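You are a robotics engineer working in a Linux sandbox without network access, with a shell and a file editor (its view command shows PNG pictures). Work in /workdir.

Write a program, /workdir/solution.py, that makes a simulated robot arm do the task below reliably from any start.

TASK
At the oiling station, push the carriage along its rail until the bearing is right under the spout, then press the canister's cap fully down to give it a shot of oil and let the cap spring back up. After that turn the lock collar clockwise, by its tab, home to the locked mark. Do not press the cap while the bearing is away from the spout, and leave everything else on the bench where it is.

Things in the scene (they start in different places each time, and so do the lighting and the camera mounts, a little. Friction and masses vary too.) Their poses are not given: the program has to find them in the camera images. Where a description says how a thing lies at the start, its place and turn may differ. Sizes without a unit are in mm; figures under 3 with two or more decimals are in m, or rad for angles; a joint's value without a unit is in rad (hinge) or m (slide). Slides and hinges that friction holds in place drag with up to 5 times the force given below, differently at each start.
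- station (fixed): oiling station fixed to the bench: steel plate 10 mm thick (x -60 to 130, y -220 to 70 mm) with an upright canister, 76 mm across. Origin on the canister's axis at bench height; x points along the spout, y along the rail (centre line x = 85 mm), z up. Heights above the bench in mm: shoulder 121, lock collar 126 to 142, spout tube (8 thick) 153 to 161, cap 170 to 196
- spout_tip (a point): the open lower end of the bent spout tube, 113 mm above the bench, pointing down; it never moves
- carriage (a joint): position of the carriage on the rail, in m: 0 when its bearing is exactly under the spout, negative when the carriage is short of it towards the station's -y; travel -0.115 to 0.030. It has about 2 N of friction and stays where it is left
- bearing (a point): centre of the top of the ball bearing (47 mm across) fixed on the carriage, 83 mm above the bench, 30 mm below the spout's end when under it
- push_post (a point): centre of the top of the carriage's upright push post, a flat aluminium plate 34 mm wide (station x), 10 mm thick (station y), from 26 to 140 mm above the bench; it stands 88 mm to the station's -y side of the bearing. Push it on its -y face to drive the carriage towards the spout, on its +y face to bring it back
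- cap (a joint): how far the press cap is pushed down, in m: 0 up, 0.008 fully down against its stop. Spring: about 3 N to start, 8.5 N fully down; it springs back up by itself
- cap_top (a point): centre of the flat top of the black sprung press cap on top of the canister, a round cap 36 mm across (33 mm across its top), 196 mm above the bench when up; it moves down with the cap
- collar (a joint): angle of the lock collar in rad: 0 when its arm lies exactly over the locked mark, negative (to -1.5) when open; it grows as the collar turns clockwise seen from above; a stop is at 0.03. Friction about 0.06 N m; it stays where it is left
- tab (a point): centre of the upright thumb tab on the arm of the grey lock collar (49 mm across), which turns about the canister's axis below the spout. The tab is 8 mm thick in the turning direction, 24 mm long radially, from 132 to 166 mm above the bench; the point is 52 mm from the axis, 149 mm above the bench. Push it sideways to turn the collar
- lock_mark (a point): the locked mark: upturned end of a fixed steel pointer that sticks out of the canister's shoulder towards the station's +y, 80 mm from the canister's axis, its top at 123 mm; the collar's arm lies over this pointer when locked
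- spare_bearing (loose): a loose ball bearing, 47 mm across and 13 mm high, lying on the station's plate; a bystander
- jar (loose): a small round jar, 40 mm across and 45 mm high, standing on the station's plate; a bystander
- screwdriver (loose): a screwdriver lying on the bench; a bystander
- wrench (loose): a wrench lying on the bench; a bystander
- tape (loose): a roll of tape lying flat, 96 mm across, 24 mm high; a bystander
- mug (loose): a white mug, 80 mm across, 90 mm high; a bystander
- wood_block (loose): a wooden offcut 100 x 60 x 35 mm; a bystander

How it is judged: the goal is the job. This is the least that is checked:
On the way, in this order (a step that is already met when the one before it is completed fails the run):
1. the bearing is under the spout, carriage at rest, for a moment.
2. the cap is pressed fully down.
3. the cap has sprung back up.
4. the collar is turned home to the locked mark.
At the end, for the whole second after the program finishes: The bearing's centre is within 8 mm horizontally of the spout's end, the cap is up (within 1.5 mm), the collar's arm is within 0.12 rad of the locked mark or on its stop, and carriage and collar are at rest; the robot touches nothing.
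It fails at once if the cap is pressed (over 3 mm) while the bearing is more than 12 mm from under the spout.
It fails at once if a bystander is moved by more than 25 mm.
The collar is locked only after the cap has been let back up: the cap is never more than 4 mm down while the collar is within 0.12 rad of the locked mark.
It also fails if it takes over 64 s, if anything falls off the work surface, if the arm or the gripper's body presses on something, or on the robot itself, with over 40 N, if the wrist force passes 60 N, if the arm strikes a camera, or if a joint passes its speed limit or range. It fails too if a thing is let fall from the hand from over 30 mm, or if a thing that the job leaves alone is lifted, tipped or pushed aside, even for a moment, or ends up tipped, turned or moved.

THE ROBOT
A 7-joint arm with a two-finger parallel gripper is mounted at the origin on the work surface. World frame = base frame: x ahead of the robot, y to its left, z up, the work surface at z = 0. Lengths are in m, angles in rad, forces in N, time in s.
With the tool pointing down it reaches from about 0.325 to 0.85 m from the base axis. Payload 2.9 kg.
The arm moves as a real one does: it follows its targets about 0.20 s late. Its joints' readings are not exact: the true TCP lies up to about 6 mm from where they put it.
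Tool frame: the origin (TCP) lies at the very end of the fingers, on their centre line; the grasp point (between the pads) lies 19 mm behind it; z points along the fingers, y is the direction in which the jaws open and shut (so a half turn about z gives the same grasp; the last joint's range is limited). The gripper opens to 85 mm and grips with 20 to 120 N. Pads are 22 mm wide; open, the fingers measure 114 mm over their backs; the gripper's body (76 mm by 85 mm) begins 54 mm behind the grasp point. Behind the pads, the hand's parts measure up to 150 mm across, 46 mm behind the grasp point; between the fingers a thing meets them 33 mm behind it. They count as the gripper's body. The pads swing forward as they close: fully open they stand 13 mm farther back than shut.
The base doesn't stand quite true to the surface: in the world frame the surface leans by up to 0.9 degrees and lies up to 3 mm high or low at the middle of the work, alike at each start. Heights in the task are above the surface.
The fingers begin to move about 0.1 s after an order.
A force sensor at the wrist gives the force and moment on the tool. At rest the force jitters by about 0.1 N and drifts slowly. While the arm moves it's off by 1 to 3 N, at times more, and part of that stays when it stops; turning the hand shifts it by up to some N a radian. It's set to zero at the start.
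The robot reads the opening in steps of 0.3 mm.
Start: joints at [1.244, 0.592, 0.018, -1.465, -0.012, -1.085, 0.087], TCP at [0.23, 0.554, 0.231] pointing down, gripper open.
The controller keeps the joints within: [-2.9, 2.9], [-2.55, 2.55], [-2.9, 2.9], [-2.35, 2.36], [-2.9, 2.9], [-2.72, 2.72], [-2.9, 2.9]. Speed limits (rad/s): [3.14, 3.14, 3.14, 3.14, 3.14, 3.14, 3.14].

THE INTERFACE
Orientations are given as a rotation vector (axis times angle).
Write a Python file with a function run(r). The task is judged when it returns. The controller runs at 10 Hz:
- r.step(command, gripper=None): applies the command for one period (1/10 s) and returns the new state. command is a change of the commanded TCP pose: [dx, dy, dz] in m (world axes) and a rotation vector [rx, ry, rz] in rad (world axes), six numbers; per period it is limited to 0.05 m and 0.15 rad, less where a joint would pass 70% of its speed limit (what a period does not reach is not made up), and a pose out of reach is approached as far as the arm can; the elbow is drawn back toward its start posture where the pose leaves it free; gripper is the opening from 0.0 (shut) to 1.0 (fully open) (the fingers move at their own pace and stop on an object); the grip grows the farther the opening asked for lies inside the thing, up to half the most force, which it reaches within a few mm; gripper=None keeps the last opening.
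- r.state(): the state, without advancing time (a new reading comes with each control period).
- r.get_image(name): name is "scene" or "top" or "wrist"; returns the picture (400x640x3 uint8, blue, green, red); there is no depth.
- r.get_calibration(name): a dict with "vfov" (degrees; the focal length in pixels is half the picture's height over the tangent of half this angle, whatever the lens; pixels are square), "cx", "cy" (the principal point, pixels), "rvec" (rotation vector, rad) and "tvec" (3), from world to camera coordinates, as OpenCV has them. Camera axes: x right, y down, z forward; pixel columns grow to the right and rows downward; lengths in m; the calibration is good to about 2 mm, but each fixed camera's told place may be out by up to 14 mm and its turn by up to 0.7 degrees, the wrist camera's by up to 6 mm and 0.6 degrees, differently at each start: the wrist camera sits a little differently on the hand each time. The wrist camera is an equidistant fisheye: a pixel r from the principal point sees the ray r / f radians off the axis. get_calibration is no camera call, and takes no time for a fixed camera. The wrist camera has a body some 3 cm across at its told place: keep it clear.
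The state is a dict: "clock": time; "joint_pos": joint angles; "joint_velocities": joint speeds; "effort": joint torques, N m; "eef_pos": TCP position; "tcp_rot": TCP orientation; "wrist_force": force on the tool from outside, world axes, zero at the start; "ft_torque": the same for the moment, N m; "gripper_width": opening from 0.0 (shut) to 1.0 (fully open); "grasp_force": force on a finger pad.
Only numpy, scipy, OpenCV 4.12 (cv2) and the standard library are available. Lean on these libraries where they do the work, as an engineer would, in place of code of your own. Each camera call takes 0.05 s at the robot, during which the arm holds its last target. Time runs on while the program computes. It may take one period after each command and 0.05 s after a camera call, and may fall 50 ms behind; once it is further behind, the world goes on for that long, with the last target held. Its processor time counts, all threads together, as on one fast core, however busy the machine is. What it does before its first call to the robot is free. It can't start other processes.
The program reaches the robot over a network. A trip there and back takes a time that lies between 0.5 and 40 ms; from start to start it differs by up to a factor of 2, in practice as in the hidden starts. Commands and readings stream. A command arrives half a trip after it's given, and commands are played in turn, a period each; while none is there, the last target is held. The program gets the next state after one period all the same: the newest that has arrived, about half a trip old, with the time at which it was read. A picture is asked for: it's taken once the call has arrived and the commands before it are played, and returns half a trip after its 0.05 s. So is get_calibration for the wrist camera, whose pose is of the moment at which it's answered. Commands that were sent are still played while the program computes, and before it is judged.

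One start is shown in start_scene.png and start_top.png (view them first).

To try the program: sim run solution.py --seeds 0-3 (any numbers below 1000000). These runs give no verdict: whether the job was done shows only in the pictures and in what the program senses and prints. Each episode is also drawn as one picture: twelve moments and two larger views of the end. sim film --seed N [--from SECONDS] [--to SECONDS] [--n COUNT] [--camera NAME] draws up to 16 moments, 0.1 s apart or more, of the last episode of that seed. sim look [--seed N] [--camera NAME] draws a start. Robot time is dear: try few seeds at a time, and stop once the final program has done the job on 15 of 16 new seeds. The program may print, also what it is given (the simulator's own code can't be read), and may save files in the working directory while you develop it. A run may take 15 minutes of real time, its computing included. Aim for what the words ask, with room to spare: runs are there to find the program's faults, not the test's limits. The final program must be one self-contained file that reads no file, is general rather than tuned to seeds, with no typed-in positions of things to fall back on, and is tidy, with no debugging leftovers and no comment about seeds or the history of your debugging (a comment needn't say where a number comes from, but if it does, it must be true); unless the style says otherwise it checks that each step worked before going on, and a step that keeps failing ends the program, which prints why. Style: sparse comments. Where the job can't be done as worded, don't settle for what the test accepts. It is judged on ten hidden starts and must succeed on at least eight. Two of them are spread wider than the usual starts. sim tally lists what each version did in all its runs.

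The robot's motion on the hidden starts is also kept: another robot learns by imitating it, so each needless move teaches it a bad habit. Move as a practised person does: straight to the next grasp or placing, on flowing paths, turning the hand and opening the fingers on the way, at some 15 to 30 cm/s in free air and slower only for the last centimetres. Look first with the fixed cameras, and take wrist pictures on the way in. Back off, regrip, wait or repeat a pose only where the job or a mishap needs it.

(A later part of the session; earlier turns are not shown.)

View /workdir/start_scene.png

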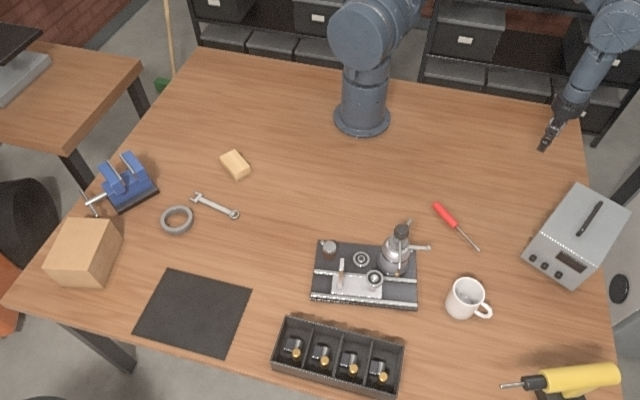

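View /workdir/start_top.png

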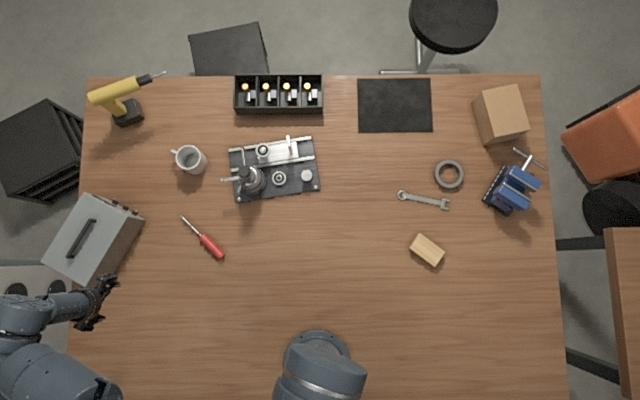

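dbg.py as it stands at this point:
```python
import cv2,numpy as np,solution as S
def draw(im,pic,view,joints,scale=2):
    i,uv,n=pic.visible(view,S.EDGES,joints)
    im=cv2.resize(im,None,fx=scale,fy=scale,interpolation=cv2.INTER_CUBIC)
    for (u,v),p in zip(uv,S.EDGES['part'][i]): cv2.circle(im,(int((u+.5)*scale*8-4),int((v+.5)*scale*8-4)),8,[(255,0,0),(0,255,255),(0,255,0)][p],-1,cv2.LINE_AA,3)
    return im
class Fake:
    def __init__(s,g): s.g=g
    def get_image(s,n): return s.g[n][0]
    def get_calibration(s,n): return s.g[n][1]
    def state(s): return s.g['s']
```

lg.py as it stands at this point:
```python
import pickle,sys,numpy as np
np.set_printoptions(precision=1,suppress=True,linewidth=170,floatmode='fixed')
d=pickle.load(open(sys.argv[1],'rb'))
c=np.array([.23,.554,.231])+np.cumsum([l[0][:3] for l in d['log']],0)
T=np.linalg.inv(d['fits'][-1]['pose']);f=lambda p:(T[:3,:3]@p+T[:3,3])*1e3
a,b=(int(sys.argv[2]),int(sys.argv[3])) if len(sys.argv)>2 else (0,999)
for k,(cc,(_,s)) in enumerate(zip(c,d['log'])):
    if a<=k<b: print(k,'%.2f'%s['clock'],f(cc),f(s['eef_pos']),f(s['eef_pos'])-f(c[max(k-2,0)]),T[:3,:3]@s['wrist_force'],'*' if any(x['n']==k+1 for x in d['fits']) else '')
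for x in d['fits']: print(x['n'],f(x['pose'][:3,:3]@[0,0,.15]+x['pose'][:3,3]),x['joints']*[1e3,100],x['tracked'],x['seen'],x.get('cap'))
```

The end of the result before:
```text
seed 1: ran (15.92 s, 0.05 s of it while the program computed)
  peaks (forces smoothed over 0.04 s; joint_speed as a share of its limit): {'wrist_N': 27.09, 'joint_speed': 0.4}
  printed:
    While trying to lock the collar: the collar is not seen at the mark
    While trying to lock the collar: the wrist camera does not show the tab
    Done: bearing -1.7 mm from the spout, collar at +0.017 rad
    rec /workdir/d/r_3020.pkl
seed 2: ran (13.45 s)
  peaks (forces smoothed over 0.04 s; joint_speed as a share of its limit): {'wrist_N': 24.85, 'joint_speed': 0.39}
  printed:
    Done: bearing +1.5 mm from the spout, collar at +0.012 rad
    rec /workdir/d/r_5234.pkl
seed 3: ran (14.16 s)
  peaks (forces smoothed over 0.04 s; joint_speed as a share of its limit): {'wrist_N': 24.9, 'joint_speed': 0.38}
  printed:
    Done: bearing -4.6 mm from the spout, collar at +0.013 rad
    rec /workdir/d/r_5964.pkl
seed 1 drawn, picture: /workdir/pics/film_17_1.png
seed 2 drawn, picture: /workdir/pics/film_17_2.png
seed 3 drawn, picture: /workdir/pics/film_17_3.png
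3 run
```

```bash
cd /workdir; cat > fv.py <<'E'
from dbg import *
import pickle,sys
np.set_printoptions(precision=4,suppress=True,linewidth=150)
T=[]
for a in sys.argv[1:]:
    f,_,sel=a.partition(':')
    d=pickle.load(open('d/r_%s.pkl'%f,'rb'))
    for k,x in enumerate(d['fits']):
        if sel and str(k) not in sel.split(','): continue
        im=d['imgs'][x['k']][1];pic=S.Picture(im,d['cal']['wrist'],True)
        view=x['camera']@x['pose']
        _,j,fits,count=pic.refine(view,x['joints'],S.EDGES,(2,))
        print(f,k,x['joints'],x['seen'],fits,count,[round(pic.support(view@S.rigid([0,0,0],[0,0,-q]),S.CAP_RIM,j)[1].sum(),1) for q in (-.004,0,.004,.008)])
        T.append(draw(im,pic,view,x['joints'],2)[:640,260:900])
while len(T)%3: T.append(T[0]*0)
cv2.imwrite('z.png',np.vstack([np.hstack(T[i:i+3]) for i in range(0,len(T),3)]))
E
python3 fv.py 5234 5964;python3 fv.py 3020; python3 lg.py d/r_5964.pkl 28 140
```

View /workdir/z.png

```text
5234 0 [-0.0685 -0.0121] {0: True, 1: True} [ 79.  37. 217.] [ 94  50 248] [np.float32(-0.4), np.float32(1.6), np.float32(0.5), np.float32(-0.7)]
5234 1 [-0.0683 -0.8611] {0: True, 1: True} [105.  34. 203.] [118  50 264] [np.float32(3.9), np.float32(4.6), np.float32(4.3), np.float32(3.5)]
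5234 2 [-0.0674 -0.8611] {0: True, 1: True} [ 85.  11. 184.] [106  13 226] [np.float32(0.2), np.float32(4.3), np.float32(3.1), np.float32(0.6)]
5234 3 [-0.0674 -0.8611] {0: False, 1: True} [ 10.   0. 119.] [ 94   0 147] [np.float64(0.0), np.float64(0.0), np.float64(0.0), np.float32(0.2)]
5234 4 [ 0.0015 -0.8611] {0: True, 1: True} [ 59.   0. 133.] [ 85   0 163] [np.float64(0.0), np.float64(0.0), np.float64(0.0), np.float64(0.0)]
5234 5 [ 0.0015 -0.8853] {0: True, 1: True} [ 19.  23. 165.] [ 68  31 182] [np.float32(2.3), np.float32(5.3), np.float32(3.9), np.float32(1.0)]
5234 6 [0.0015 0.0125] {0: True, 1: True} [ 17.  31. 129.] [ 80  35 139] [np.float32(3.1), np.float32(5.2), np.float32(3.9), np.float32(0.9)]
5964 0 [-0.0958 -1.0414] {0: True, 1: True} [ 82.  38. 196.] [ 96  50 224] [np.float32(1.4), np.float32(2.5), np.float32(2.0), np.float32(-0.1)]
5964 1 [-0.0956 -1.0381] {0: True, 1: True} [ 85.  43. 246.] [101  50 266] [np.float32(3.1), np.float32(3.3), np.float32(3.1), np.float32(1.6)]
5964 2 [-0.0955 -1.044 ] {0: True, 1: True} [ 87.  22. 182.] [105  31 225] [np.float32(0.8), np.float32(4.6), np.float32(2.7), np.float32(-0.4)]
5964 3 [-0.0955 -1.044 ] {0: False, 1: True} [ 10.   0. 115.] [ 95   0 139] [np.float64(0.0), np.float64(0.0), np.float64(0.0), np.float64(0.0)]
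5964 4 [ 0.0007 -1.044 ] {0: True, 1: True} [ 65.   0. 147.] [ 89   0 179] [np.float64(0.0), np.float64(0.0), np.float64(0.0), np.float64(0.0)]
5964 5 [ 0.0007 -1.044 ] {0: True, 1: True} [ 17.  27. 183.] [ 70  44 191] [np.float32(1.2), np.float32(5.4), np.float32(3.1), np.float32(0.2)]
5964 6 [-0.0046  0.0133] {0: True, 1: True} [ 65.  32. 136.] [ 79  43 143] [np.float32(0.5), np.float32(2.9), np.float32(1.8), np.float32(0.7)]
3020 0 [-0.082  -0.0405] {0: True, 1: True} [ 74.  32. 186.] [ 93  50 232] [np.float32(-0.4), np.float32(0.1), np.float32(0.1), np.float32(-0.6)]
3020 1 [-0.0839 -1.0595] {0: True, 1: True} [ 94.  38. 238.] [101  46 257] [np.float32(2.7), np.float32(3.7), np.float32(3.7), np.float32(2.3)]
3020 2 [-0.0827 -1.0345] {0: True, 1: True} [ 85.  20. 179.] [106  27 225] [np.float32(3.4), np.float32(3.4), np.float32(2.2), np.float32(-0.1)]
3020 3 [-0.0328 -1.0345] {0: True, 1: True} [ 58.   0. 123.] [ 77   0 146] [np.float64(0.0), np.float64(0.0), np.float64(0.0), np.float64(0.0)]
3020 4 [ 0.002  -1.0345] {0: True, 1: True} [ 79.   0. 173.] [ 91   0 190] [np.float64(0.0), np.float64(0.0), np.float64(0.0), np.float64(0.0)]
3020 5 [-0.0015 -1.0777] {0: True, 1: True} [ 59.  31. 162.] [ 75  41 188] [np.float32(1.8), np.float32(5.0), np.float32(3.4), np.float32(0.8)]
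3020 6 [-0.0001 -1.0777] {0: True, 1: False} [ 63.  13. 126.] [ 81  50 135] [np.float32(1.5), np.float32(4.5), np.float32(3.8), np.float32(0.0)]
3020 7 [-0.0018 -1.0777] {0: True, 1: False} [ 77.   1. 276.] [ 94  50 300] [np.float32(2.6), np.float32(2.6), np.float32(2.7), np.float32(1.7)]
3020 8 [-0.0017  0.0173] {0: True, 1: True} [ 73.  38. 272.] [ 85  50 293] [np.float32(2.5), np.float32(2.6), np.float32(2.5), np.float32(1.8)]
28 3.14 [  33.4 -145.5  247.4] [   3.4 -105.5  261.2] [-0.7 -3.4  3.6] [-0.5 -0.2  0.1] 
29 3.24 [  47.9 -166.7  239.7] [  18.0 -127.1  256.8] [-0.7 -3.2  3.4] [ 0.5 -1.1 -0.3] 
30 3.34 [  61.9 -187.2  229.3] [  32.4 -147.8  250.7] [-1.0 -2.3  3.3] [ 0.0 -1.3 -0.5] 
31 3.44 [  76.0 -207.8  212.5] [  46.0 -167.7  242.8] [-2.0 -1.0  3.1] [-0.6 -0.6  0.4] 
32 3.61 [  83.5 -218.9  194.4] [  62.1 -199.4  223.0] [  0.1 -12.3  -6.3] [-0.4 -2.1 -1.1] *
33 3.71 [  85.2 -220.9  179.8] [  70.5 -210.0  212.4] [-5.6 -2.2 -0.1] [0.6 0.1 0.7] 
34 3.81 [  84.8 -220.0  161.3] [  77.2 -218.5  198.3] [-6.3  0.4  3.9] [ 0.7 -0.9  0.2] 
35 3.91 [  84.5 -218.0  141.9] [  84.8 -219.8  182.3] [-0.4  1.1  2.5] [ 0.2  0.1 -0.3] 
36 4.01 [  84.3 -214.5  128.4] [  89.4 -219.6  165.8] [4.6 0.3 4.6] [ 0.9 -1.1  0.6] 
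37 4.11 [  84.2 -209.5  121.9] [  88.1 -218.0  147.9] [ 3.6 -0.0  6.1] [ 0.2 -0.8 -0.7] 
38 4.21 [  84.1 -206.6  121.3] [  87.1 -214.6  134.5] [ 2.8 -0.1  6.1] [ 0.8 -0.0 -0.8] 
39 4.31 [  84.1 -200.7  121.3] [  85.5 -212.3  126.6] [ 1.3 -2.9  4.6] [ 0.2 -0.8 -0.9] 
40 4.41 [  84.0 -191.7  121.2] [  84.9 -210.1  124.1] [ 0.7 -3.5  2.8] [-0.1 -1.1 -0.3] 
41 4.51 [  83.9 -182.7  121.1] [  84.5 -203.1  122.2] [ 0.4 -2.4  0.8] [ 0.1 -0.7 -0.4] 
42 4.61 [  83.9 -173.7  121.0] [  84.3 -196.7  121.5] [ 0.3 -5.0  0.2] [  0.5 -11.0   6.1] 
43 4.71 [  83.8 -164.7  120.9] [  84.2 -188.4  120.3] [ 0.3 -5.6 -0.8] [  0.9 -10.3  10.1] 
44 4.81 [  83.7 -155.7  120.8] [  84.0 -179.2  118.9] [ 0.2 -5.5 -2.1] [  1.7 -10.4   9.8] 
45 4.91 [  83.7 -146.7  120.7] [  83.8 -170.2  118.0] [ 0.0 -5.5 -2.9] [  1.9 -10.2   9.2] 
46 5.01 [  83.6 -137.7  120.6] [  83.9 -161.1  118.0] [ 0.1 -5.4 -2.8] [  2.8 -10.7   7.8] 
47 5.11 [  83.6 -128.7  120.5] [  83.9 -152.1  118.0] [ 0.2 -5.4 -2.7] [  3.0 -11.3   7.3] 
48 5.21 [  83.5 -119.7  120.4] [  84.0 -143.1  117.9] [ 0.3 -5.4 -2.7] [  2.6 -11.1   7.5] 
49 5.31 [  83.4 -112.6  120.3] [  84.0 -134.2  117.9] [ 0.4 -5.5 -2.7] [  3.3 -10.8   7.8] *
50 5.47 [  87.0 -114.4  115.3] [  84.1 -121.5  117.8] [ 0.6 -1.8 -2.6] [ 2.5 -9.6  8.8] 
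51 5.57 [  87.0 -112.4  115.4] [  84.0 -118.8  117.2] [ 0.6 -6.2 -3.1] [ 0.1 -9.7  9.6] 
52 5.67 [  87.0 -111.1  115.4] [  84.1 -118.1  116.7] [-2.9 -3.6  1.4] [ -2.7 -10.6   9.9] 
53 5.77 [  87.0 -110.1  115.4] [  84.3 -116.4  116.1] [-2.7 -4.0  0.7] [ -3.6 -10.2   9.2] 
54 5.87 [  87.0 -109.1  115.4] [  84.5 -115.2  115.7] [-2.5 -4.0  0.3] [ -4.5 -10.2   8.6] 
55 5.97 [  87.0 -108.1  115.5] [  84.8 -113.9  115.3] [-2.2 -3.8 -0.2] [ -5.0 -10.1   8.2] 
56 6.07 [  87.0 -118.9  115.2] [  85.0 -112.7  114.9] [-2.0 -3.6 -0.6] [ -5.7 -10.4   8.0] 
57 6.17 [  87.2 -121.3  121.0] [  85.4 -111.9  114.2] [-1.6 -3.7 -1.2] [-3.1 -7.9  7.5] 
58 6.27 [  87.2 -122.9  132.4] [  85.3 -112.9  112.5] [-1.7  6.0 -2.7] [-0.6  0.3 -1.5] 
59 6.37 [  86.7 -122.1  148.8] [  88.1 -117.2  118.0] [ 0.9  4.1 -3.1] [ 1.1 -0.3 -1.2] 
60 6.47 [  85.8 -119.8  163.6] [  83.4 -120.0  129.8] [-3.8  2.9 -2.6] [-0.2 -1.2 -1.1] 
61 6.57 [  82.6 -114.1  176.2] [  83.6 -118.4  146.2] [-3.1  3.7 -2.6] [-0.0  0.2 -0.1] 
62 6.67 [  75.7 -103.1  188.6] [  85.5 -118.6  162.8] [-0.3  1.2 -0.7] [ 0.9 -0.6 -0.0] 
63 6.77 [ 61.6 -81.7 202.5] [  81.8 -114.3  176.4] [-0.7 -0.2  0.2] [ 0.4 -0.4 -0.2] 
64 6.92 [ 45.1 -57.0 212.7] [ 76.0 -91.7 199.5] [ 0.3 11.4 10.9] [1.0 1.1 1.1] *
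65 7.03 [ 28.7 -39.3 217.7] [ 66.1 -79.2 208.1] [4.5 2.4 5.5] [ 1.1 -2.5 -1.0] 
66 7.12 [ 16.3 -25.0 219.0] [ 52.5 -60.3 215.8] [ 7.4 -3.2  3.1] [ 0.8 -0.3 -1.0] 
67 7.22 [  7.8 -15.0 216.5] [ 37.7 -42.2 221.2] [ 9.0 -2.9  3.5] [ 0.4  0.2 -0.1] 
68 7.33 [  3.1  -9.6 210.9] [ 23.6 -28.4 223.3] [ 7.3 -3.4  4.3] [ 0.1 -0.7  0.3] 
69 7.42 [  1.3  -7.9 204.4] [ 12.9 -18.8 221.2] [ 5.1 -3.8  4.7] [-0.7  0.1 -0.0] 
70 7.53 [  1.0  -7.8 202.7] [  8.4 -12.2 215.9] [ 5.3 -2.6  5.1] [ 0.4 -0.1 -0.9] 
71 7.62 [  0.5  -7.9 200.8] [  5.3 -10.0 212.2] [ 4.0 -2.1  7.9] [ 0.0 -0.3 -0.6] 
72 7.72 [  0.5  -7.8 198.8] [  4.0 -10.1 209.2] [ 3.1 -2.2  6.5] [ 0.1 -0.8  0.1] 
73 7.83 [  0.4  -7.7 196.8] [  2.8 -11.2 205.1] [ 2.3 -3.3  4.3] [-0.0 -1.1 -0.1] 
74 7.92 [  0.4  -7.7 194.8] [  1.5 -10.1 201.1] [ 1.1 -2.3  2.3] [-0.1 -1.0 -0.0] 
75 8.03 [  0.3  -7.6 192.8] [  0.7  -7.6 197.8] [0.3 0.2 1.0] [ 0.3 -2.0  2.5] 
76 8.12 [  0.2  -7.5 191.0] [  0.5  -6.7 195.8] [0.1 1.0 1.0] [ 1.2 -4.6  4.1] 
77 8.22 [  0.2  -7.5 190.5] [  0.1  -5.3 193.7] [-0.2  2.3  1.0] [ 1.1 -5.1  5.2] 
78 8.32 [  0.2  -7.5 190.0] [  0.0  -5.3 192.0] [-0.2  2.2  1.1] [ 1.5 -5.2  6.2] 
79 8.43 [  0.2  -7.5 189.5] [  0.0  -5.3 191.3] [-0.2  2.2  0.8] [ 1.9 -6.2  7.2] 
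80 8.53 [  0.2  -7.5 189.0] [  0.0  -5.3 190.7] [-0.2  2.2  0.7] [ 1.4 -5.4  7.3] 
81 8.62 [  0.2  -7.4 188.5] [  0.0  -5.3 190.1] [-0.2  2.2  0.7] [ 1.4 -5.4  7.6] 
82 8.72 [  0.2  -7.4 188.0] [  0.1  -5.3 189.9] [-0.1  2.2  0.9] [ 0.2 -5.0 13.9] 
83 8.82 [  0.4  -7.7 194.8] [  0.1  -5.3 189.8] [-0.0  2.1  1.4] [-1.8 -4.6 20.8] 
84 8.93 [ -0.1  -7.6 201.5] [  0.2  -5.4 189.8] [0.1 2.0 1.8] [-3.7 -3.5 24.0] 
85 9.03 [ -4.0  -7.9 211.2] [  0.1  -5.4 190.0] [-0.3  2.3 -4.8] [ 0.4 -2.6  9.0] 
86 9.12 [-12.0  -8.6 216.9] [ -1.3  -5.6 194.5] [-1.2  2.0 -7.0] [ 5.0 -0.0  4.0] 
87 9.22 [-25.6 -10.0 218.5] [ -5.8  -6.8 202.2] [-1.8  1.1 -8.9] [-0.4 -1.0 -1.2] 
88 9.32 [-39.4 -11.3 215.3] [-11.8  -5.5 211.1] [ 0.3  3.1 -5.8] [ 0.9 -0.5  0.3] 
89 9.43 [-48.7 -12.0 207.8] [-27.3  -8.5 215.2] [-1.7  1.5 -3.4] [-0.5 -1.0  0.7] 
90 9.53 [-54.4 -12.2 195.3] [-41.0 -11.0 213.8] [-1.5  0.3 -1.4] [-0.4 -1.1  0.6] 
91 9.62 [-56.1 -11.5 176.5] [-48.5 -11.9 207.1] [ 0.2  0.2 -0.7] [-0.2 -0.5  0.3] 
92 9.72 [-56.7  -7.9 155.7] [-52.1 -11.9 198.5] [2.2 0.2 3.2] [-0.1 -0.9  1.2] 
93 9.89 [-56.8  -4.3 150.4] [-56.1  -9.5 171.6] [ 0.0  2.0 -4.9] [ 0.2 -0.8 -1.2] *
94 9.99 [-56.9   0.6 147.6] [-57.1  -6.5 160.9] [-0.4  1.4  5.2] [ 0.1 -0.4 -1.6] 
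95 10.09 [-56.9   2.9 146.4] [-58.4  -3.8 154.6] [-1.6  0.5  4.2] [ 0.0 -0.7 -0.6] 
96 10.19 [-56.5   8.8 144.6] [-60.1  -0.8 150.7] [-3.3 -1.5  3.1] [-0.1 -0.4 -0.4] 
97 10.29 [-55.0  16.0 144.6] [-62.6   1.7 148.0] [-5.8 -1.2  1.6] [-0.3 -1.6 -0.2] 
98 10.39 [-52.5  23.0 144.6] [-61.3   7.3 146.7] [-4.8 -1.5  2.1] [-0.4 -0.3 -0.4] 
99 10.49 [-49.1  29.6 144.5] [-57.2  14.5 146.1] [-2.3 -1.5  1.5] [-4.3 -2.6  1.9] 
100 10.59 [-44.9  35.7 144.5] [-54.9  20.9 145.7] [-2.4 -2.1  1.1] [-3.0 -2.8  2.4] 
101 10.69 [-40.0  41.2 144.4] [-51.7  27.5 145.4] [-2.6 -2.1  0.9] [-3.2 -2.0  2.6] 
102 10.79 [-34.3  46.0 144.3] [-47.7  33.7 145.1] [-2.7 -2.0  0.7] [-4.1 -1.2  2.1] 
103 10.89 [-28.1  50.0 144.3] [-42.9  39.4 144.9] [-3.0 -1.8  0.5] [-3.7 -0.9  1.6] 
104 10.99 [-22.8  52.6 144.2] [-37.5  44.4 144.6] [-3.1 -1.6  0.3] [-3.4 -0.3  2.2] 
105 11.09 [-19.7  53.8 144.2] [-31.7  48.4 144.3] [-3.6 -1.7  0.0] [-3.8 -0.0  1.7] 
106 11.19 [-18.0  54.4 144.1] [-26.8  50.9 143.8] [-4.1 -1.7 -0.4] [-3.2  0.8  2.2] 
107 11.29 [-17.1  54.7 144.1] [-23.6  52.4 143.6] [-3.9 -1.4 -0.6] [-3.3 -0.1  1.9] 
108 11.39 [-16.3  54.9 144.1] [-22.3  53.4 143.7] [-4.3 -1.0 -0.4] [-2.6 -2.9 -1.4] 
109 11.49 [-15.6  55.1 144.1] [-21.7  54.2 144.3] [-4.7 -0.5  0.2] [-3.4 -2.4 -2.2] 
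110 11.59 [-14.9  55.3 144.1] [-19.6  55.1 144.6] [-3.2  0.3  0.5] [-3.0 -2.6 -1.6] 
111 11.69 [-14.2  55.4 144.1] [-17.2  55.5 144.4] [-1.5  0.4  0.2] [-2.9 -2.2  1.7] 
112 11.79 [-13.5  55.6 144.1] [-16.2  55.8 143.6] [-1.3  0.6 -0.5] [-5.5 -0.3  4.4] 
113 11.89 [-12.7  55.8 144.1] [-16.3  55.8 142.6] [-2.1  0.4 -1.4] [-8.0  1.4  7.4] 
114 11.99 [-21.2  55.7 144.2] [-16.3  55.8 141.8] [-2.8  0.2 -2.3] [-10.7   1.8  10.2] 
115 12.09 [-22.0  55.2 144.7] [-16.5  56.0 141.5] [-3.7  0.2 -2.6] [-8.0 -4.0  5.3] 
116 12.19 [-23.3  54.1 146.5] [-19.1  56.4 142.2] [ 2.2  0.7 -1.9] [-0.4 -0.6  0.3] 
117 12.29 [-25.2  52.6 151.3] [-21.6  55.8 143.2] [ 0.4  0.6 -1.5] [-0.3 -0.5 -0.3] 
118 12.39 [-27.5  50.6 164.9] [-23.6  54.2 146.7] [-0.3  0.0  0.2] [-0.6 -0.2 -0.4] 
119 12.49 [-28.7  49.5 185.1] [-23.8  53.1 153.3] [1.4 0.5 2.0] [-0.1 -0.7 -1.1] 
120 12.59 [-29.0  49.2 199.6] [-22.7  52.6 166.5] [4.8 2.0 1.6] [-0.5 -0.4 -1.5] 
121 12.69 [-28.9  49.1 208.4] [-25.0  51.0 183.3] [ 3.7  1.5 -1.8] [-0.2 -0.1  0.5] 
122 12.79 [-28.9  49.1 211.3] [-29.4  48.5 196.3] [-0.4 -0.7 -3.4] [-0.5 -0.9  0.5] *
23 [  0.4   0.1 146.1] [ -95.8 -104.1] True {0: True, 1: True} True
27 [  0.6  -1.3 146.4] [ -95.6 -103.8] True {0: True, 1: True} True
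33 [ -2.2   1.3 146.6] [ -95.5 -104.4] True {0: True, 1: True} True
50 [  4.9  -4.5 151.2] [ -95.5 -104.4] True {0: False, 1: True} False
65 [ -0.9  -6.1 149.7] [   0.7 -104.4] True {0: True, 1: True} False
94 [ -0.9   0.9 146.0] [   0.7 -104.4] True {0: True, 1: True} True
123 [  0.0   0.0 150.0] [-4.6  1.3] True {0: True, 1: True} True
```

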